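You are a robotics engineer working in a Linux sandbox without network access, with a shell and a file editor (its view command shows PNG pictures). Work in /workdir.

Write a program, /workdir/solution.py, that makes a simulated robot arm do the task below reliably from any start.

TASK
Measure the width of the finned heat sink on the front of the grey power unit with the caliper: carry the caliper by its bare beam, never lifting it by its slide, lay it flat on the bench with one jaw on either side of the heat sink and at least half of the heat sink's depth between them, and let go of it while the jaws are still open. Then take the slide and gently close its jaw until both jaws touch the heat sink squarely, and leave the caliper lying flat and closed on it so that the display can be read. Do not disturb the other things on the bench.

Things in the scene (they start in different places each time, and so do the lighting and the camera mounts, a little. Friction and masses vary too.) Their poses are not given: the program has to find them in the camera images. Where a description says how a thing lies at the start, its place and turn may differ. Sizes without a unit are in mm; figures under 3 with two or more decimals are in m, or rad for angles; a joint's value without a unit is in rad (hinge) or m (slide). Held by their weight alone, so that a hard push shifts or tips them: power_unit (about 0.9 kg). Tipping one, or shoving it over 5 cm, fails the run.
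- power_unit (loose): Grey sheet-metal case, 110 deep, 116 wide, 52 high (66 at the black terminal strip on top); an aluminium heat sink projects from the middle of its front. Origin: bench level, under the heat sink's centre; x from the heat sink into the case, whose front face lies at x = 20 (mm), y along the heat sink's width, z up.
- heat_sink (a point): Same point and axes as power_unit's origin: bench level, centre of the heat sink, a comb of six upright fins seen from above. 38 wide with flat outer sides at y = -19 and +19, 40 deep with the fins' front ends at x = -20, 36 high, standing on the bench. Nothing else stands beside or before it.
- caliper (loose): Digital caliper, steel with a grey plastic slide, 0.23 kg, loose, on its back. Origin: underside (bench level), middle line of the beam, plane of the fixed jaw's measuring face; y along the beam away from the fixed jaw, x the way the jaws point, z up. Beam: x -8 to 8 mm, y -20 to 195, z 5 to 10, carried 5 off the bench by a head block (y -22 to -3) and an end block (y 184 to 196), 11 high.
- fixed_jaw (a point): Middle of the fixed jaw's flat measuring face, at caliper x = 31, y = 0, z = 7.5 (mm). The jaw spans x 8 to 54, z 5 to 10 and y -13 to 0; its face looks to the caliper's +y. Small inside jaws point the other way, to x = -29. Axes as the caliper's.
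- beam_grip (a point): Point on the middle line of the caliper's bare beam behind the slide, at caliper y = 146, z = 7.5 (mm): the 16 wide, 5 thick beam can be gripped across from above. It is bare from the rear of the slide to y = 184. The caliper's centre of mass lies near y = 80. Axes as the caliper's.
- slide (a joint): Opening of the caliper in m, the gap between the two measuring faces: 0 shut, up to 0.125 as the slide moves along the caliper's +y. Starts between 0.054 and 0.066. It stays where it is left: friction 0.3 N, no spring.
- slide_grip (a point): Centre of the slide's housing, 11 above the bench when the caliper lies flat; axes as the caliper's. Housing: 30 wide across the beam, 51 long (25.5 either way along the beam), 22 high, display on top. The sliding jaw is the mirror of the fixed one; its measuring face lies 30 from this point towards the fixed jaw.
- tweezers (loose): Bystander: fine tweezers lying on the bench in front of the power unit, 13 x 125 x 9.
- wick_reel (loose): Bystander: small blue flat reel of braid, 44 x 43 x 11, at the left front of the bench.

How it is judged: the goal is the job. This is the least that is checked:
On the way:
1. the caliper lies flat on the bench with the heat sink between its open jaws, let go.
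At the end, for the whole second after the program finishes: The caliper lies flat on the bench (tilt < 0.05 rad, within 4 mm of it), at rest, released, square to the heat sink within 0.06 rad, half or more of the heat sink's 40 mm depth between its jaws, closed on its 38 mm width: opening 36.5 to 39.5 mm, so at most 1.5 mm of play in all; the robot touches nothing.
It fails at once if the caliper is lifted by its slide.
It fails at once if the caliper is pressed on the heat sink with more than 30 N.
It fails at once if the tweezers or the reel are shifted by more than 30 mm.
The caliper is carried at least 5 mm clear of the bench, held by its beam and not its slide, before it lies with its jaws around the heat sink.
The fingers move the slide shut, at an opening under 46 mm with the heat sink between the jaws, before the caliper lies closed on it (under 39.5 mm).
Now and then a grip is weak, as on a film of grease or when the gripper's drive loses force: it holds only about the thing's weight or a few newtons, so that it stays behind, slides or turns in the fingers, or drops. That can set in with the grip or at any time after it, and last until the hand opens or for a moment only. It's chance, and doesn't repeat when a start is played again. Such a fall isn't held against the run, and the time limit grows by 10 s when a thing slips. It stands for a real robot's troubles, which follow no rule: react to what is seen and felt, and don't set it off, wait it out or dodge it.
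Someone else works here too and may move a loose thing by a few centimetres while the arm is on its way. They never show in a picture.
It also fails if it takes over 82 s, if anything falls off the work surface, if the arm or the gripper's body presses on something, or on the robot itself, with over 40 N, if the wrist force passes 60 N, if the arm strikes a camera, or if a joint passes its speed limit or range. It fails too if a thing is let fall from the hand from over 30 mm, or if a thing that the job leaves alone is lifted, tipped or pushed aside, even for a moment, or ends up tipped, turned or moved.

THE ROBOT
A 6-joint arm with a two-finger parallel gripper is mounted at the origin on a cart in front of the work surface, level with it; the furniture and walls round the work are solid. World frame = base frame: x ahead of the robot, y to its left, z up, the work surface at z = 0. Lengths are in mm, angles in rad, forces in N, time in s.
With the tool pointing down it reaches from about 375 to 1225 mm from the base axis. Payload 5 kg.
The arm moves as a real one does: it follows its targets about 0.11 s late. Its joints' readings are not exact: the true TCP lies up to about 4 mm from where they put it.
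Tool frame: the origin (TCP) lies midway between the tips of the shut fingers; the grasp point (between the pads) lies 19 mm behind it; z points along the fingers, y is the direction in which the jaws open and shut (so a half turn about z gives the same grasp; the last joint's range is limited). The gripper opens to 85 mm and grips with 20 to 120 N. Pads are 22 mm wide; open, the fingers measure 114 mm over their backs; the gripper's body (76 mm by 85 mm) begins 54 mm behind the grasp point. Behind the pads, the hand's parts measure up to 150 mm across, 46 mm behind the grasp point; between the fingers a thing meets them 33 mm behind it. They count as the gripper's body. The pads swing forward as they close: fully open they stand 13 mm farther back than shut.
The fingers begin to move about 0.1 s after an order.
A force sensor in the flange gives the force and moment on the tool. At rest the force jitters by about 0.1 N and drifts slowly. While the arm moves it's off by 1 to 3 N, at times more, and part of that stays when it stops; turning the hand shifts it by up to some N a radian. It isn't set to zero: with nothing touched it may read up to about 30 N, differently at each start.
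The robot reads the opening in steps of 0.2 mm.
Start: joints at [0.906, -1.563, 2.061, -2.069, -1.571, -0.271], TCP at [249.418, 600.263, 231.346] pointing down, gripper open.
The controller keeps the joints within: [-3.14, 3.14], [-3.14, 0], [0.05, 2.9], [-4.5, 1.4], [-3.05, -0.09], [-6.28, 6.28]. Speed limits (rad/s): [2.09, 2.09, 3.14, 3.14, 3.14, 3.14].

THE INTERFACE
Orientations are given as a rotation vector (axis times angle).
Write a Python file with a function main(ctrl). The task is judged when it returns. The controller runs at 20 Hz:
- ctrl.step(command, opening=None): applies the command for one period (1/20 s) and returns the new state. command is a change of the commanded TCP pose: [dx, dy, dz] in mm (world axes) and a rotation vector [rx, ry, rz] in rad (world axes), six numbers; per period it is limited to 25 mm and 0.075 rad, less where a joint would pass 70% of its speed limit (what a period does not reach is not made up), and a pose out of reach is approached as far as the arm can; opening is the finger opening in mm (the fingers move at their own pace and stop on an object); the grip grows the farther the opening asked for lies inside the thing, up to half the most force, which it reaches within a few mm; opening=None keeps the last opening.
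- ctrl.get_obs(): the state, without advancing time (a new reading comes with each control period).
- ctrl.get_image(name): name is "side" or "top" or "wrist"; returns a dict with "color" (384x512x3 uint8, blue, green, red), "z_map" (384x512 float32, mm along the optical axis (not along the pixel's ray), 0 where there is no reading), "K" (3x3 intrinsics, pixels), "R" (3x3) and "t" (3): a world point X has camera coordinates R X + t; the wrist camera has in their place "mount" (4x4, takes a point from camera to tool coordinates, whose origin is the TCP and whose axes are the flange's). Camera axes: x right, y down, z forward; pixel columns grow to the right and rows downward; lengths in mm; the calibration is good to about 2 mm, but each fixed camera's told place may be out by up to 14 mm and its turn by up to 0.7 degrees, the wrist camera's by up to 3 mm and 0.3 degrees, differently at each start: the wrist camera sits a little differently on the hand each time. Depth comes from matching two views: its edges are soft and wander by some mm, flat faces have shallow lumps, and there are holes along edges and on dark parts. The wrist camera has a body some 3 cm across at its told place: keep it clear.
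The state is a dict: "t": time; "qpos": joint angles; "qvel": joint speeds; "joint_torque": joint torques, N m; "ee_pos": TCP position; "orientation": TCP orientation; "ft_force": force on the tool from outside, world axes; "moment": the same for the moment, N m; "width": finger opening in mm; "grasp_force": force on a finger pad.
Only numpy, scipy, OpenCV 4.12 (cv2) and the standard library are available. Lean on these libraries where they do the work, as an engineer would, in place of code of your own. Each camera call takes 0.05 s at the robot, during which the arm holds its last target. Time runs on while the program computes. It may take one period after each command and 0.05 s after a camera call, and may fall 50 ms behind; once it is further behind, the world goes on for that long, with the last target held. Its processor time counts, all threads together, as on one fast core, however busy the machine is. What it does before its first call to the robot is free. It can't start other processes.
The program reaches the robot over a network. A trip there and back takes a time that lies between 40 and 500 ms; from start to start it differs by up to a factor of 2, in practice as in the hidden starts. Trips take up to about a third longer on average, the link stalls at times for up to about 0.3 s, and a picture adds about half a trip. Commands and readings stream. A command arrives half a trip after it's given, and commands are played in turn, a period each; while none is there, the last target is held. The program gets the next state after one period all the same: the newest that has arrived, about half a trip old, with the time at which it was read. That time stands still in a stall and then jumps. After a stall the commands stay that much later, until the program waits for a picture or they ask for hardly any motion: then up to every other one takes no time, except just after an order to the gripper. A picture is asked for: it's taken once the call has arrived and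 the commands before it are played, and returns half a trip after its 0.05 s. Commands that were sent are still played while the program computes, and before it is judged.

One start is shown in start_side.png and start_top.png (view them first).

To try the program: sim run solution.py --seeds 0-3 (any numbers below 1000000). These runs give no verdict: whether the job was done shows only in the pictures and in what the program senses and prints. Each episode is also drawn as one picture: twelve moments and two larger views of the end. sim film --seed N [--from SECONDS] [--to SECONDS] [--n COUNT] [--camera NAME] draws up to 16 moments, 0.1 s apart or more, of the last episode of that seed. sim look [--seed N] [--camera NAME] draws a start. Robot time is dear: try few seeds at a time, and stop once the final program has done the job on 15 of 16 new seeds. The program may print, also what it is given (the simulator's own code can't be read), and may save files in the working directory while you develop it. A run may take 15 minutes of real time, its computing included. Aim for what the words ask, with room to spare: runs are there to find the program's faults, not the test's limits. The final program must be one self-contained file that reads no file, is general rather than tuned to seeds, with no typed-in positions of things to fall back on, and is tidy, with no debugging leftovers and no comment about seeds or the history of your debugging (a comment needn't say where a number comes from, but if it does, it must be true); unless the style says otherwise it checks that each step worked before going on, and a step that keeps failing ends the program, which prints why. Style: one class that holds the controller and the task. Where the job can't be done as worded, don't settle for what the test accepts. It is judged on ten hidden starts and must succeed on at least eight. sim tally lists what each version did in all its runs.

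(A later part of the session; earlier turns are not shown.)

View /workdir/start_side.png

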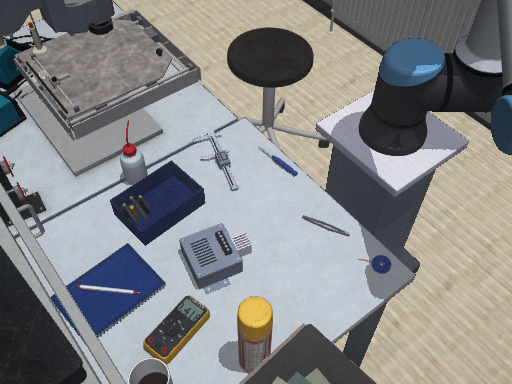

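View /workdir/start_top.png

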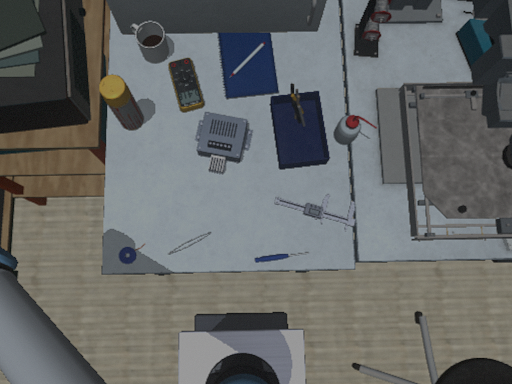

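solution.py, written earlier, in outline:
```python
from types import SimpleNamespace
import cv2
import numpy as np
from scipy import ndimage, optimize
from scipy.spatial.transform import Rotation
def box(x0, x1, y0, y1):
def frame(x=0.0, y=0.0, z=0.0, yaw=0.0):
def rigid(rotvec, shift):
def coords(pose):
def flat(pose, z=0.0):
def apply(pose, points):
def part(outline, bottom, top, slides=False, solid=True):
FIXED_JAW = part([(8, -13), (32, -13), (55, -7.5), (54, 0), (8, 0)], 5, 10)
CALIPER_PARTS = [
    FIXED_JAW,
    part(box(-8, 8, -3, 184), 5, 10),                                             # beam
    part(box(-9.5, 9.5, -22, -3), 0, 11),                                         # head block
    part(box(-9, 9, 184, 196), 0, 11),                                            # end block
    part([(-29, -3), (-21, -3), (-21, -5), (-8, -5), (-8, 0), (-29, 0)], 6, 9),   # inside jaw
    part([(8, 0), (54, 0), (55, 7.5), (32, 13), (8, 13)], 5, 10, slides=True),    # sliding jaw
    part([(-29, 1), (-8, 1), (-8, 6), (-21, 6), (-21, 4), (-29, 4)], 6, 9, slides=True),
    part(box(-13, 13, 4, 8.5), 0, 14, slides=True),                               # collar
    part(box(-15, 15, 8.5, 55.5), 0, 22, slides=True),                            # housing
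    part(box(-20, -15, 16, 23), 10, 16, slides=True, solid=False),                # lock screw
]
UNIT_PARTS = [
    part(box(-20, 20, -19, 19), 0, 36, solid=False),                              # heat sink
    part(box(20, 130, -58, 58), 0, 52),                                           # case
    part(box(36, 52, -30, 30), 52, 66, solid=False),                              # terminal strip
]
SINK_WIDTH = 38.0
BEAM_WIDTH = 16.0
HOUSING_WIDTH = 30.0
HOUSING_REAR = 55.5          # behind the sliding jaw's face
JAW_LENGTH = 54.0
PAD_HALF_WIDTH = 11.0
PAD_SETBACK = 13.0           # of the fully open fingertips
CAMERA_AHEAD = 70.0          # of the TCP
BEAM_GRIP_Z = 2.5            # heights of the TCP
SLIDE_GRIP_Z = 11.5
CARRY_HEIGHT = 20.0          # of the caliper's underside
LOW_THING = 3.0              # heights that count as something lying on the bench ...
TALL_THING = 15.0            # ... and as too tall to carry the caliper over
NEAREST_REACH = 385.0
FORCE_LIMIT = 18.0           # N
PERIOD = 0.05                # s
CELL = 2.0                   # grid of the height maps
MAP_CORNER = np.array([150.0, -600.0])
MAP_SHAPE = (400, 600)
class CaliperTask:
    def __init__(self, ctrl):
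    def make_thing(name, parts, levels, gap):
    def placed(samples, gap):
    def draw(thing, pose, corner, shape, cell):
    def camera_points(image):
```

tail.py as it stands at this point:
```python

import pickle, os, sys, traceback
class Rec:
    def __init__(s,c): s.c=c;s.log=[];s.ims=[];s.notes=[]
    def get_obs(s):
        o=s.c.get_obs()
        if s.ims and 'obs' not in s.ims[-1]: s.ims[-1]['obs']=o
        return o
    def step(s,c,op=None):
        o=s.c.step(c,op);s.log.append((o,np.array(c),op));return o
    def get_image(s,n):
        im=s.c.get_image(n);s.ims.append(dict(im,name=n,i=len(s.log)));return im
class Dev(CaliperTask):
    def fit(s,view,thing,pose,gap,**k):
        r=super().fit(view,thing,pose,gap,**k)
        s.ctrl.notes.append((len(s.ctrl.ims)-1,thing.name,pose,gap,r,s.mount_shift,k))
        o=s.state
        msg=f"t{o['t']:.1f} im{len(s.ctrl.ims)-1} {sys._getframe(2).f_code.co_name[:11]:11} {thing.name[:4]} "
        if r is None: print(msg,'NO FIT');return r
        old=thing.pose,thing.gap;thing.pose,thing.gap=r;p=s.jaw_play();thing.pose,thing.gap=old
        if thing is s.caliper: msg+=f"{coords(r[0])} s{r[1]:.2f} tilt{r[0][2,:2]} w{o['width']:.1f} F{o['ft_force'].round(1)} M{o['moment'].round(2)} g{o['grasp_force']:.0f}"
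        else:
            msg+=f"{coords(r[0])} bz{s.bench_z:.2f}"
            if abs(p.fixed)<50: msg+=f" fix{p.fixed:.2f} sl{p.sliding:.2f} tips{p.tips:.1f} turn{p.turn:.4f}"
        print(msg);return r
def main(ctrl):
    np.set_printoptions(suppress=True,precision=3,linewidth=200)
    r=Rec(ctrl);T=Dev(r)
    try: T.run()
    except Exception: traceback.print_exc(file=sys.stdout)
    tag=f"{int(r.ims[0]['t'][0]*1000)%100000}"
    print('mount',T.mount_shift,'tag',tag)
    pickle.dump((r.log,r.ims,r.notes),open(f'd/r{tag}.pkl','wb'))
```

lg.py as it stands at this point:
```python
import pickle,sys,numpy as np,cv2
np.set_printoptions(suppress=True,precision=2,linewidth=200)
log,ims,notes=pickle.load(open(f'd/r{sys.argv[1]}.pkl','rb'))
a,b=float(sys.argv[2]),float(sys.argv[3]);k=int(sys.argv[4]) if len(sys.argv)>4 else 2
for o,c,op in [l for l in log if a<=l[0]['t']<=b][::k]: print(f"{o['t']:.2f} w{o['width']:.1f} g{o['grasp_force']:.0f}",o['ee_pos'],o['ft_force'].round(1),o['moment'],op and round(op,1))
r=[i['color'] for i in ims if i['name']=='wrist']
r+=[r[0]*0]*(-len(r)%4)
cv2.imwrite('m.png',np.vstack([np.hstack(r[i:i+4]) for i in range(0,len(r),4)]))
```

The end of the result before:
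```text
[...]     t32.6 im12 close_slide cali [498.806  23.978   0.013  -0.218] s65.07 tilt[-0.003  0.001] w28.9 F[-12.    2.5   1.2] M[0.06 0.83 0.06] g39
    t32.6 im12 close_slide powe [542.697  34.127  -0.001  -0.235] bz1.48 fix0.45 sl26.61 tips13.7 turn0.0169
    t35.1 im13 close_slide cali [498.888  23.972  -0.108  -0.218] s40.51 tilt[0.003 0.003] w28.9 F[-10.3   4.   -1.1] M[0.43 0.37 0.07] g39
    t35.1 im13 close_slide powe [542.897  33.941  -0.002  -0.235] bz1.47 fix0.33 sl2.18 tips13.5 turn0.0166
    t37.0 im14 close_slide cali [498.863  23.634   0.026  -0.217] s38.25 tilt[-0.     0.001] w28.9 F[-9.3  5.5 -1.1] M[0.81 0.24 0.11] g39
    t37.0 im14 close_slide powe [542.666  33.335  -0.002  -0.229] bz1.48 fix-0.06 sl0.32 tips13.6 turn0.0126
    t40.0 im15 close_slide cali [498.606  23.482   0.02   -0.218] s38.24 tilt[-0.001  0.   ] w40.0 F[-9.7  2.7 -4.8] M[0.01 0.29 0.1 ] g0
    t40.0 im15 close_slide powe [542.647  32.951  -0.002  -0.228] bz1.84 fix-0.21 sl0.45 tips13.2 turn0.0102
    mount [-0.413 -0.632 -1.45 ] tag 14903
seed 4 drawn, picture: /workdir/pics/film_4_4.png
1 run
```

```bash
cd /workdir; cat > an.py <<'E'
import pickle,sys,numpy as np,glob
from solution import *
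np.set_printoptions(suppress=True,precision=2,linewidth=220)
class C:
    def get_obs(s): return dict(orientation=np.array([np.pi,0,0]),ee_pos=np.zeros(3))
class A(CaliperTask):
    def edge_offsets(s,*a):
        r=super().edge_offsets(*a);s.last=(a,r);return r
def load(tag): return pickle.load(open(f'd/r{tag}.pkl','rb'))
E
cat > t2.py <<'E'
from an import *
T=A(C());log,ims,notes=load(14903);out=[]
for i,name,pose,gap,r,ms,k in notes:
    th=T.caliper if name=='caliper' else T.unit
    if (i,th is T.unit) not in[(2,1),(4,0),(5,0),(7,1),(8,1),(12,1),(14,0),(15,0)]:continue
    if r is None and i!=2:continue
    T.mount_shift=ms;v=T.wrist_view(ims[i],ims[i]['obs']);T.fit(v,th,pose,gap,**k)
    a,(P,D,off,vis)=T.last
    im=cv2.resize(ims[i]['color'],None,fx=4/3,fy=4/3);u=(T.project(v.camera,v.K,apply(a[1],P))+.5)*4/3
    for q,o,s in zip(u,off,vis):
        if s: cv2.circle(im,(int(q[0]),int(q[1])),1,(255,0,255) if np.isnan(o) else (0,0,255) if o>.5 else (255,0,0) if o<-.5 else (0,200,0),-1)
    out.append(im)
    if i==2: print(coords(pose),coords(a[1]))
cv2.imwrite('m.png',np.vstack([np.hstack(out[i:i+3]) for i in(0,3,6)]))
E
python3 t2.py; python3 - <<'E'
import sys;sys.path.insert(0,'/workdir')
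import os;os.chdir('/workdir')
from an import *
log,_,_=load(14903)
for o,c,op in [l for l in log if 23<=l[0]['t']<=28 or 30.5<l[0]['t']<38.5][::2]: print(f"{o['t']:.2f} w{o['width']:.1f} g{o['grasp_force']:.0f}",o['ee_pos'],o['ft_force'].round(1),o['moment'],op and round(op,1))
E
```

View /workdir/m.png

```text
[528.6   41.16   0.    -0.24] [527.28  35.73  -0.    -0.21]
[543.6   32.16   0.    -0.24] [541.97  32.59  -0.    -0.21]
23.30 w13.5 g59 [526.75 154.62   5.4 ] [-10.1   2.2  -6.1] [0.07 0.31 0.08] None
23.42 w13.5 g59 [526.75 154.62   5.4 ] [-10.2   2.3  -6.2] [0.07 0.31 0.08] None
23.51 w13.5 g59 [526.75 154.62   5.4 ] [-10.    2.2  -6.2] [0.08 0.31 0.07] None
23.61 w13.5 g59 [526.75 154.62   5.39] [-10.1   2.2  -6.1] [0.08 0.31 0.07] None
23.69 w13.5 g59 [526.75 154.62   5.39] [-10.1   2.1  -6.2] [0.06 0.31 0.08] None
23.82 w13.5 g59 [526.79 154.7    5.4 ] [-10.    2.   -6.1] [0.04 0.29 0.1 ] None
23.92 w13.5 g59 [526.85 154.88   5.4 ] [-10.1   2.1  -6.1] [0.05 0.28 0.1 ] None
24.02 w13.5 g59 [526.9  155.03   5.4 ] [-10.3   2.2  -6. ] [0.04 0.29 0.1 ] None
24.12 w13.5 g59 [527.   155.32   5.39] [-10.2   1.9  -6.2] [0.04 0.29 0.1 ] None
24.20 w13.5 g59 [527.11 155.65   5.39] [-10.4   2.   -6.2] [0.04 0.3  0.1 ] None
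24.27 w13.5 g59 [527.22 155.97   5.38] [-10.2   2.   -6. ] [0.04 0.28 0.09] None
24.38 w13.5 g59 [527.37 156.4    5.37] [-10.7   1.3  -6.3] [-0.29  0.33  0.09] None
24.48 w13.5 g59 [527.51 156.81   5.36] [-10.2   0.8  -6.9] [-0.34  0.32  0.06] None
24.56 w13.5 g59 [527.61 157.09   5.36] [-10.3   1.   -6.6] [-0.35  0.32  0.06] None
25.28 w13.5 g59 [527.81 157.72   5.34] [-10.3   0.9  -6.6] [-0.35  0.33  0.04] None
25.38 w13.5 g59 [527.81 157.72   5.34] [-10.4   0.7  -6.5] [-0.36  0.33  0.05] None
25.48 w13.5 g59 [527.81 157.72   5.34] [-10.3   0.7  -6.5] [-0.36  0.32  0.06] None
25.57 w13.5 g59 [527.81 157.72   5.34] [-10.4   0.8  -6.5] [-0.35  0.33  0.05] None
25.68 w13.5 g59 [527.82 157.72   5.32] [-10.2   0.9  -6.6] [-0.35  0.3   0.06] None
25.77 w13.5 g59 [527.84 157.72   5.17] [-10.4   0.9  -6.3] [-0.34  0.3   0.05] None
25.87 w13.5 g59 [527.84 157.72   4.85] [-10.    1.   -6.2] [-0.32  0.3   0.05] None
25.97 w13.5 g59 [527.84 157.73   4.46] [-10.    1.4  -5.7] [-0.29  0.31  0.04] None
26.64 w13.5 g60 [528.3  157.73   4.29] [-13.8   1.2   7. ] [-0.32  1.37  0.01] 15.4
26.73 w13.5 g60 [528.3  157.72   4.29] [-13.7   1.2   7. ] [-0.33  1.37  0.01] 17.3
26.82 w13.5 g60 [528.3  157.72   4.29] [-13.7   1.2   6.9] [-0.32  1.37 -0.  ] 19.2
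26.90 w13.5 g60 [528.3  157.73   4.29] [-13.7   1.3   7. ] [-0.33  1.36  0.  ] 21.1
27.00 w14.7 g35 [528.29 157.73   4.24] [-10.4   1.6   1.2] [-0.26  0.48 -0.  ] 23.0
27.12 w17.1 g0 [528.07 157.77   4.04] [-9.9  2.8 -4. ] [0.04 0.28 0.09] None
27.23 w19.1 g0 [527.99 157.79   3.98] [-9.7  2.8 -3.7] [0.04 0.28 0.09] None
27.33 w20.9 g0 [527.99 157.79   3.97] [-9.6  2.7 -3.7] [0.03 0.28 0.09] None
27.43 w22.9 g0 [527.99 157.79   3.97] [-9.4  2.8 -3.8] [0.04 0.28 0.09] None
27.52 w24.0 g0 [527.99 157.79   3.97] [-9.8  2.7 -3.6] [0.04 0.28 0.1 ] None
27.63 w24.0 g0 [527.99 157.79   3.97] [-9.8  2.8 -3.4] [0.04 0.29 0.09] None
27.72 w24.0 g0 [527.99 157.79   3.97] [-9.5  2.8 -3.5] [0.04 0.28 0.1 ] None
27.79 w24.0 g0 [527.99 157.79   3.97] [-9.6  2.6 -3.8] [0.04 0.28 0.09] None
27.94 w24.0 g0 [527.99 157.79   3.97] [-9.8  2.6 -3.7] [0.04 0.28 0.1 ] None
30.51 w44.0 g0 [521.   124.71  18.26] [-10.4   2.7  -3.7] [0.03 0.3  0.1 ] 39.0
30.62 w44.0 g0 [520.93 124.69  14.93] [-10.2   2.7  -4. ] [0.03 0.3  0.09] 37.0
30.69 w44.0 g0 [520.91 124.69  13.71] [-10.1   2.8  -4.7] [0.03 0.28 0.09] 35.0
30.79 w42.6 g0 [520.94 124.68  13.26] [-10.    2.7  -4.2] [0.03 0.29 0.09] 33.0
30.92 w40.0 g0 [520.97 124.68  13.21] [-10.1   2.8  -4.5] [0.04 0.28 0.1 ] 31.0
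31.02 w38.0 g0 [520.98 124.68  13.22] [-10.1   2.7  -4.5] [0.03 0.29 0.09] 29.0
31.12 w36.2 g0 [520.98 124.68  13.22] [-10.2   2.9  -4.6] [0.03 0.29 0.09] None
31.22 w35.1 g0 [520.98 124.68  13.22] [-10.    2.9  -4.3] [0.02 0.29 0.09] None
31.30 w33.1 g0 [520.98 124.68  13.22] [-10.    2.9  -4.5] [0.03 0.29 0.1 ] None
31.38 w32.0 g0 [520.98 124.68  13.22] [-10.2   2.8  -4.5] [0.03 0.29 0.08] None
31.48 w30.0 g0 [520.96 124.69  13.21] [-11.    2.9  -3.5] [0.08 0.56 0.09] None
31.62 w28.9 g39 [521.17 124.67  13.4 ] [-11.8   2.4   1.5] [0.06 0.83 0.05] None
31.72 w28.9 g39 [521.17 124.67  13.4 ] [-12.    2.6   1.6] [0.06 0.83 0.05] None
31.82 w28.9 g39 [521.17 124.67  13.4 ] [-11.9   2.5   1.5] [0.08 0.83 0.06] None
31.92 w28.9 g39 [521.17 124.67  13.4 ] [-11.9   2.4   1.5] [0.07 0.83 0.05] None
32.01 w28.9 g39 [521.17 124.67  13.4 ] [-12.1   2.4   1.4] [0.06 0.82 0.05] None
32.64 w28.9 g39 [521.17 124.67  13.4 ] [-12.1   2.4   1.5] [0.07 0.83 0.05] None
32.70 w28.9 g39 [521.17 124.67  13.4 ] [-12.    2.4   1.5] [0.07 0.83 0.05] None
32.91 w28.9 g39 [521.17 124.67  13.4 ] [-12.3   2.5   1.5] [0.06 0.83 0.06] None
32.99 w28.9 g39 [521.17 124.67  13.4 ] [-12.1   2.5   1.4] [0.06 0.83 0.06] None
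33.07 w28.9 g39 [521.17 124.67  13.4 ] [-12.1   2.4   1.4] [0.07 0.84 0.06] None
33.10 w28.9 g39 [521.17 124.67  13.4 ] [-12.1   2.5   1.4] [0.11 0.81 0.05] None
33.20 w28.9 g39 [521.16 124.59  13.4 ] [-10.6   3.9  -0.2] [0.47 0.43 0.07] None
33.41 w28.9 g39 [520.83 122.99  13.4 ] [-10.    4.1  -0.8] [0.45 0.36 0.06] None
33.50 w28.9 g39 [520.55 121.69  13.4 ] [-10.7   4.3  -0.6] [0.45 0.37 0.07] None
33.60 w28.9 g39 [520.15 119.93  13.4 ] [-10.5   3.9  -0.7] [0.43 0.35 0.07] None
33.67 w28.9 g39 [519.81 118.41  13.4 ] [-9.7  4.  -0.7] [0.43 0.35 0.07] None
33.77 w28.9 g39 [519.36 116.38  13.4 ] [-9.9  4.3  0. ] [0.44 0.37 0.07] None
33.84 w28.9 g39 [518.97 114.62  13.4 ] [-9.7  4.6 -0.6] [0.45 0.37 0.07] None
33.84 w28.9 g39 [518.97 114.62  13.4 ] [-9.7  4.6 -0.6] [0.45 0.37 0.07] None
34.11 w28.9 g39 [517.56 108.31  13.39] [-9.8  4.3 -1.3] [0.43 0.36 0.07] None
34.19 w28.9 g39 [517.25 106.91  13.39] [-10.3   3.6  -0.6] [0.41 0.38 0.08] None
34.22 w28.9 g39 [517.2  106.71  13.39] [-10.1   3.7  -0.3] [0.41 0.37 0.07] None
34.32 w28.9 g39 [517.07 106.12  13.39] [-9.9  4.1 -0.8] [0.44 0.34 0.08] None
35.13 w28.9 g39 [515.86 100.75  13.39] [-10.2   4.   -0.9] [0.43 0.38 0.07] None
35.20 w28.9 g39 [515.86 100.75  13.39] [-10.3   3.8  -0.9] [0.43 0.38 0.06] None
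35.30 w28.9 g39 [515.86 100.75  13.39] [-10.2   4.   -0.9] [0.43 0.36 0.07] None
35.45 w28.9 g39 [515.86 100.75  13.38] [-10.3   4.1  -0.9] [0.43 0.37 0.07] None
35.54 w28.9 g39 [515.86 100.74  13.39] [-10.1   4.   -0.9] [0.43 0.37 0.07] None
35.62 w28.9 g39 [515.85 100.69  13.39] [-10.2   4.   -0.8] [0.43 0.37 0.07] None
35.73 w28.9 g39 [515.82 100.54  13.39] [-10.1   4.2  -1.1] [0.43 0.37 0.07] None
35.82 w28.9 g39 [515.77 100.33  13.39] [-10.2   4.2  -0.8] [0.44 0.38 0.07] None
35.88 w28.9 g39 [515.73 100.14  13.39] [-10.4   4.1  -0.6] [0.44 0.39 0.07] None
35.97 w28.9 g39 [515.66  99.86  13.39] [-10.4   4.   -0.6] [0.44 0.38 0.07] None
36.11 w28.9 g39 [515.55  99.34  13.39] [-10.2   4.8  -0.6] [0.45 0.38 0.07] None
36.24 w28.9 g39 [515.44  98.86  13.39] [-9.7  4.4 -0.9] [0.43 0.36 0.08] None
36.35 w28.9 g39 [515.38  98.58  13.39] [-9.5  5.6 -0.9] [0.77 0.25 0.1 ] None
36.44 w28.9 g39 [515.33  98.38  13.39] [-9.5  5.5 -1.1] [0.77 0.25 0.1 ] None
37.14 w28.9 g39 [515.28  98.17  13.39] [-9.2  5.6 -1.2] [0.81 0.24 0.11] 30.7
37.25 w28.9 g39 [515.28  98.17  13.39] [-9.6  5.4 -1.3] [0.8  0.24 0.11] 32.6
37.27 w28.9 g39 [515.28  98.17  13.39] [-9.5  5.6 -1.1] [0.81 0.23 0.1 ] 34.4
37.27 w28.9 g39 [515.28  98.17  13.39] [-9.5  5.6 -1.1] [0.81 0.23 0.1 ] 36.3
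37.55 w30.6 g0 [515.05  98.1   13.23] [-9.8  2.8 -4.7] [0.03 0.27 0.1 ] 38.1
37.65 w30.6 g0 [515.05  98.07  13.22] [-9.7  2.8 -4.5] [0.03 0.27 0.09] 40.0
37.71 w30.6 g0 [515.05  98.06  13.22] [-9.9  2.8 -4.8] [0.03 0.29 0.1 ] None
37.78 w32.0 g0 [515.05  98.06  13.22] [-9.9  2.8 -4.5] [0.03 0.28 0.1 ] None
37.95 w35.3 g0 [515.05  98.06  13.22] [-9.7  2.8 -4.6] [0.03 0.28 0.09] None
38.03 w36.6 g0 [515.04  98.06  13.22] [-9.9  3.  -4.7] [0.03 0.28 0.09] None
38.13 w38.6 g0 [515.05  98.06  13.22] [-9.8  2.7 -4.6] [0.03 0.27 0.09] None
38.23 w40.0 g0 [515.05  98.06  13.22] [-9.8  2.8 -4.5] [0.03 0.29 0.1 ] None
38.27 w40.0 g0 [515.05  98.06  13.22] [-9.9  2.9 -4.8] [0.02 0.28 0.09] None
38.34 w40.0 g0 [515.05  98.06  13.22] [-9.7  2.9 -4.5] [0.03 0.28 0.1 ] None
```

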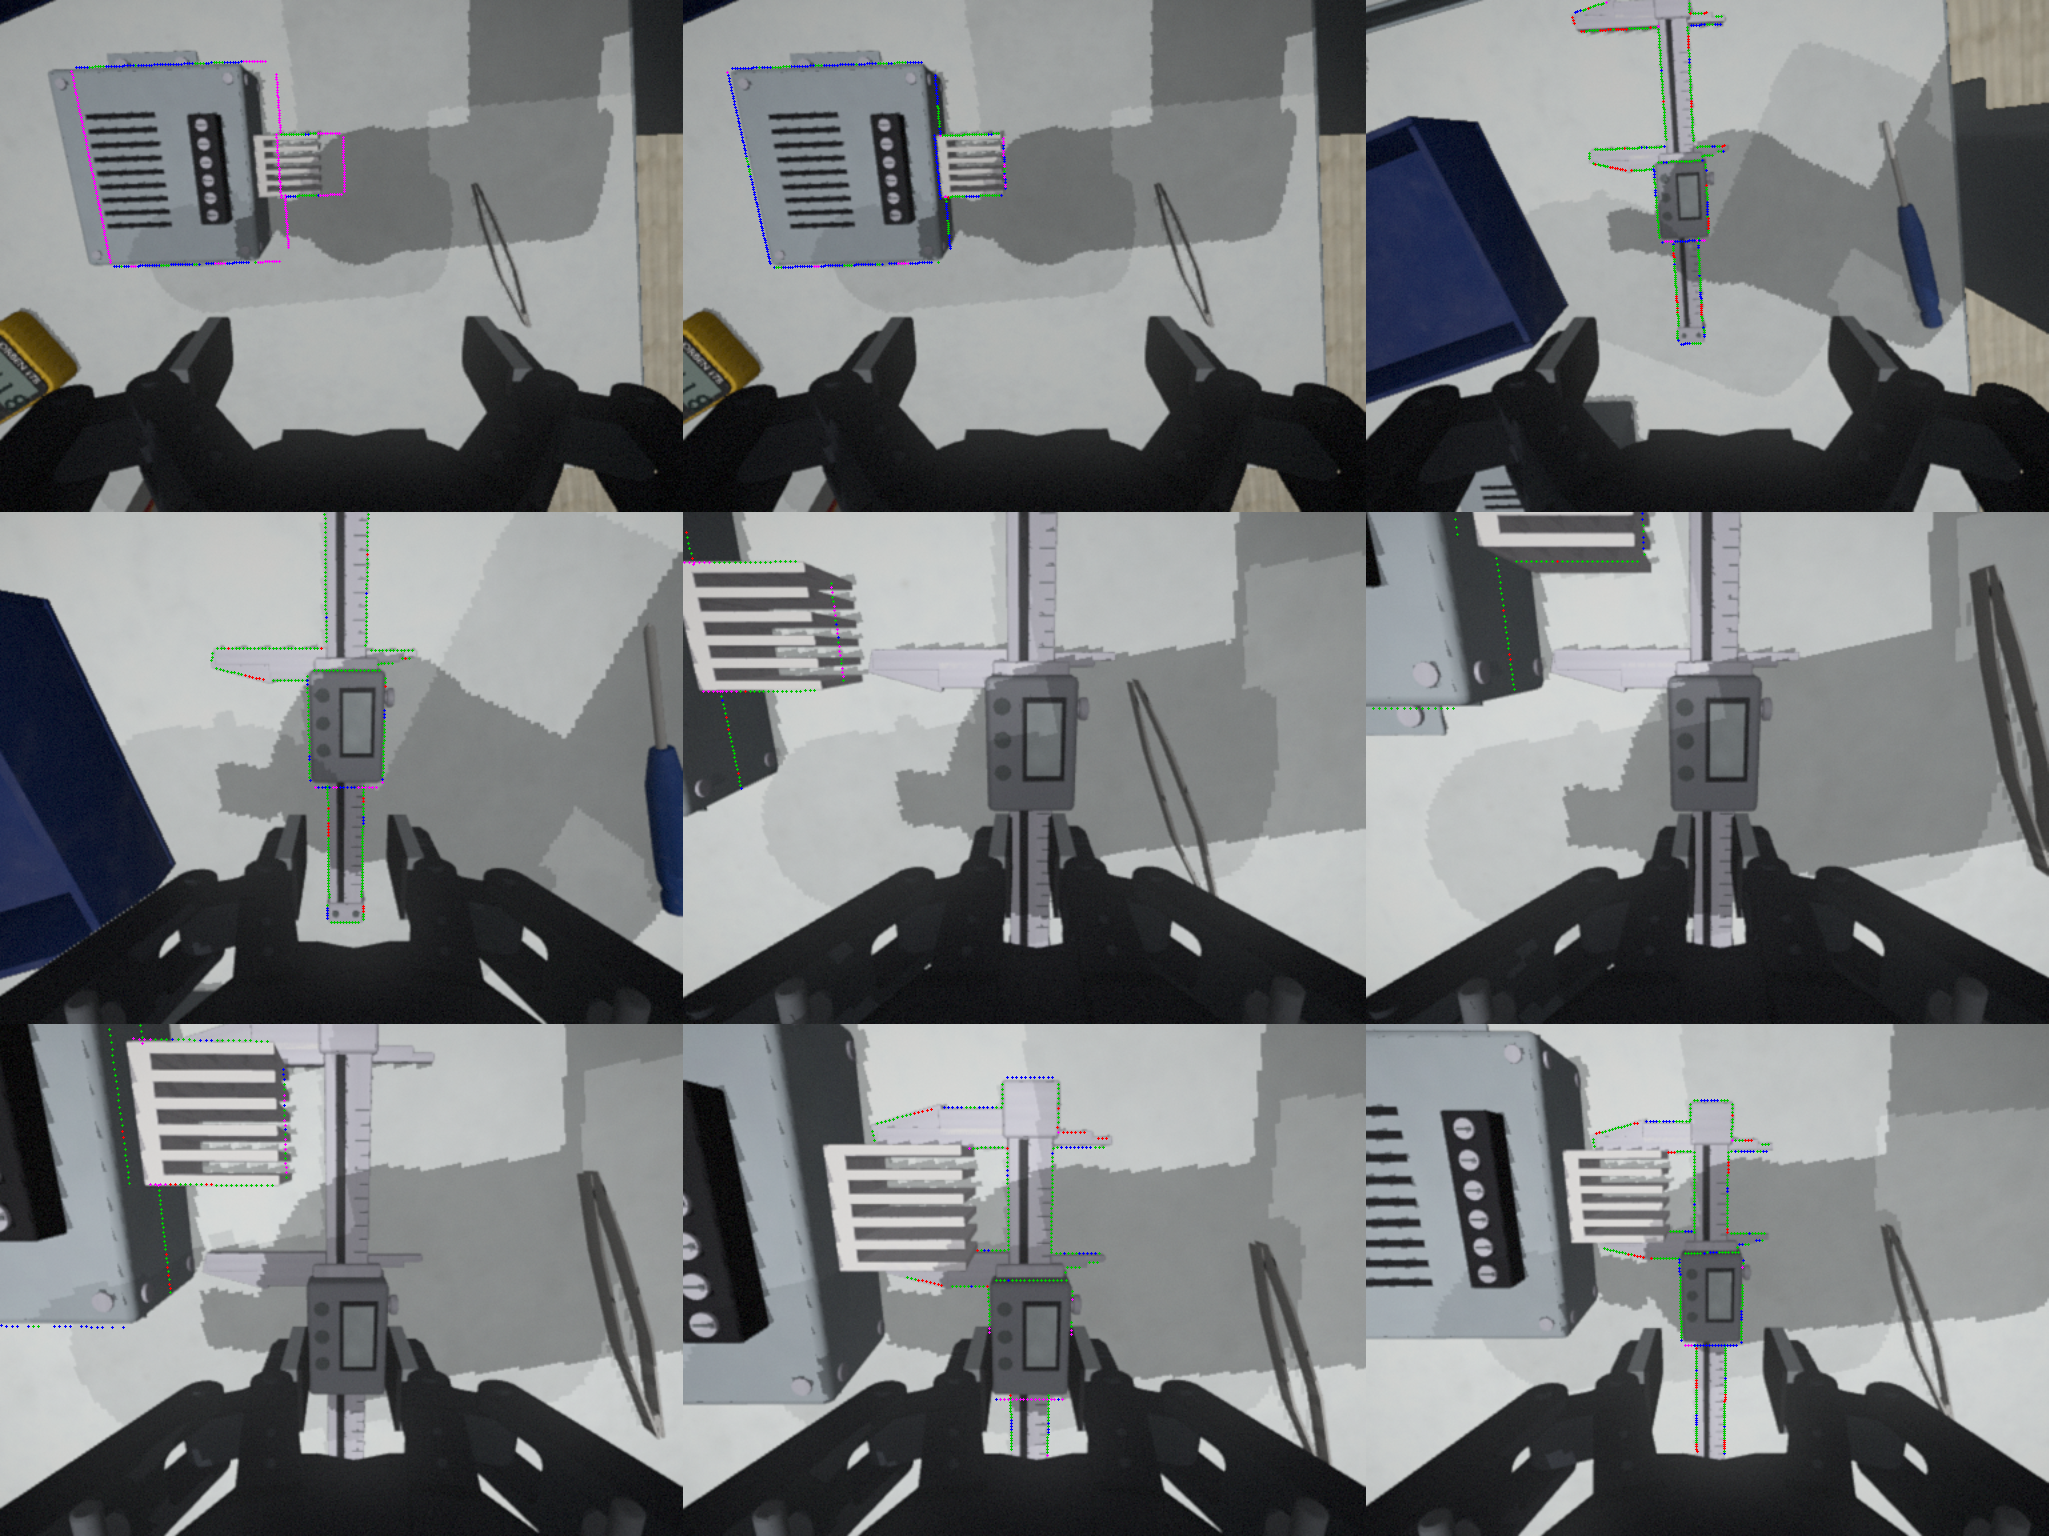

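```bash
cd /workdir; cat > t3.py <<'E'
from an import *
T=A(C())
def sep(im):
    width=im['obs']['width']
    x,y,z=apply(im["mount"],T.camera_points(im).reshape(-1,3)).T
    pads=abs(z+33)<10
    a=[y[pads&(abs(x)<6)&(abs(y-s*width/2)<5)] for s in(-1,1)]
    return width,np.median(a[1])-np.median(a[0])
L,_=pickle.load(open('d/p1.pkl','rb'));print(sep(L[0]),sep(L[1]),L[0]['K'][0])
for tag in(3553,14903):
    log,ims,notes=load(tag)
    print(tag,[np.array(sep(ims[i])) for i in(1,2,3)],ims[1]['K'][0])
    for im in ims[1:]:
        v=T.wrist_view(im,im['obs']);print(im['obs']['ee_pos'],round(v.bench_z,2),end=' | ')
    print()
E
python3 t3.py
cat > t4.py <<'E'
from an import *
import collections
T=A(C());R=collections.defaultdict(list)
for tag in sys.argv[1:]:
  log,ims,notes=load(tag)
  for i,name,pose,gap,r,ms,k in notes:
    th=T.caliper if name=='caliper' else T.unit
    if r is None:continue
    if isinstance(ms,tuple): ms,T.depth_scale=ms
    T.mount_shift=ms;v=T.wrist_view(ims[i],ims[i]['obs']);q=T.fit(v,th,*r)
    a,(P,D,off,vis)=T.last
    if q is None: print('fail',tag,i,name);continue
    E=th.placed(th.edges,q[1])
    for p,n,o in zip(a[2],a[3],off):
        if np.isfinite(o):
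            j=np.argmin(np.linalg.norm(E-p,axis=1));e=th.edges[j]
            R[(name[:3],int(e[3]),int(e[2]),round(e[4],2)+0,round(e[5],2)+0,round(e[0]*e[4]+e[1]*e[5],1)+0)].append((o,int(tag)*100+i))
for k in sorted(R):
    a=np.array(R[k]);m=[a[a[:,1]==i,0].mean() for i in np.unique(a[:,1])]
    print(*k,'n',len(a),'med %.2f'%np.median(a[:,0]),'sd between views %.2f'%np.std(m))
E
python3 t4.py 3553 14903
```

```text
(85.47, np.float64(85.39225779199839)) (85.47, np.float64(85.34222440069334)) [296.17   0.   253.74]
3553 [array([85.47, 85.81]), array([85.47, 85.72]), array([85.47, 85.75])] [296.17   0.   253.74]
[552.19  81.53 149.97] 2.79 | [552.21  81.54 150.  ] 3.01 | [471.34 -85.79 110.6 ] 2.89 | [468.97 -47.2   32.48] 2.73 | [468.85 -46.81  22.7 ] 2.72 | 
14903 [array([85.47, 85.04]), array([85.47, 85.02]), array([85.47, 84.95])] [296.17   0.   253.74]
[521.12  94.49 149.97] 0.67 | [521.14  94.49 150.  ] 0.98 | [521.15  94.49 212.44] 1.37 | [ 465.27 -128.85  112.82] 0.67 | [ 481.05 -127.43   34.1 ] 0.09 | [ 480.83 -128.14   23.89] 0.09 | [472.41 127.63  23.9 ] 0.07 | [526.75 154.62   5.39] 0.02 | [527.82 157.72   5.35] 0.02 | [528.31 157.73   4.29] -0.02 | [520.98 124.91  46.43] 0.27 | [521.17 124.67  13.4 ] 0.03 | [515.86 100.75  13.39] 0.02 | [515.28  98.17  13.39] 0.03 | [515.05  98.06  61.48] 0.39 | 
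Traceback (most recent call last):
  File "/workdir/t4.py", line 13, in <module>
    E=th.placed(th.edges,q[1])
      ^^^^^^^^^
AttributeError: 'types.SimpleNamespace' object has no attribute 'placed'
```

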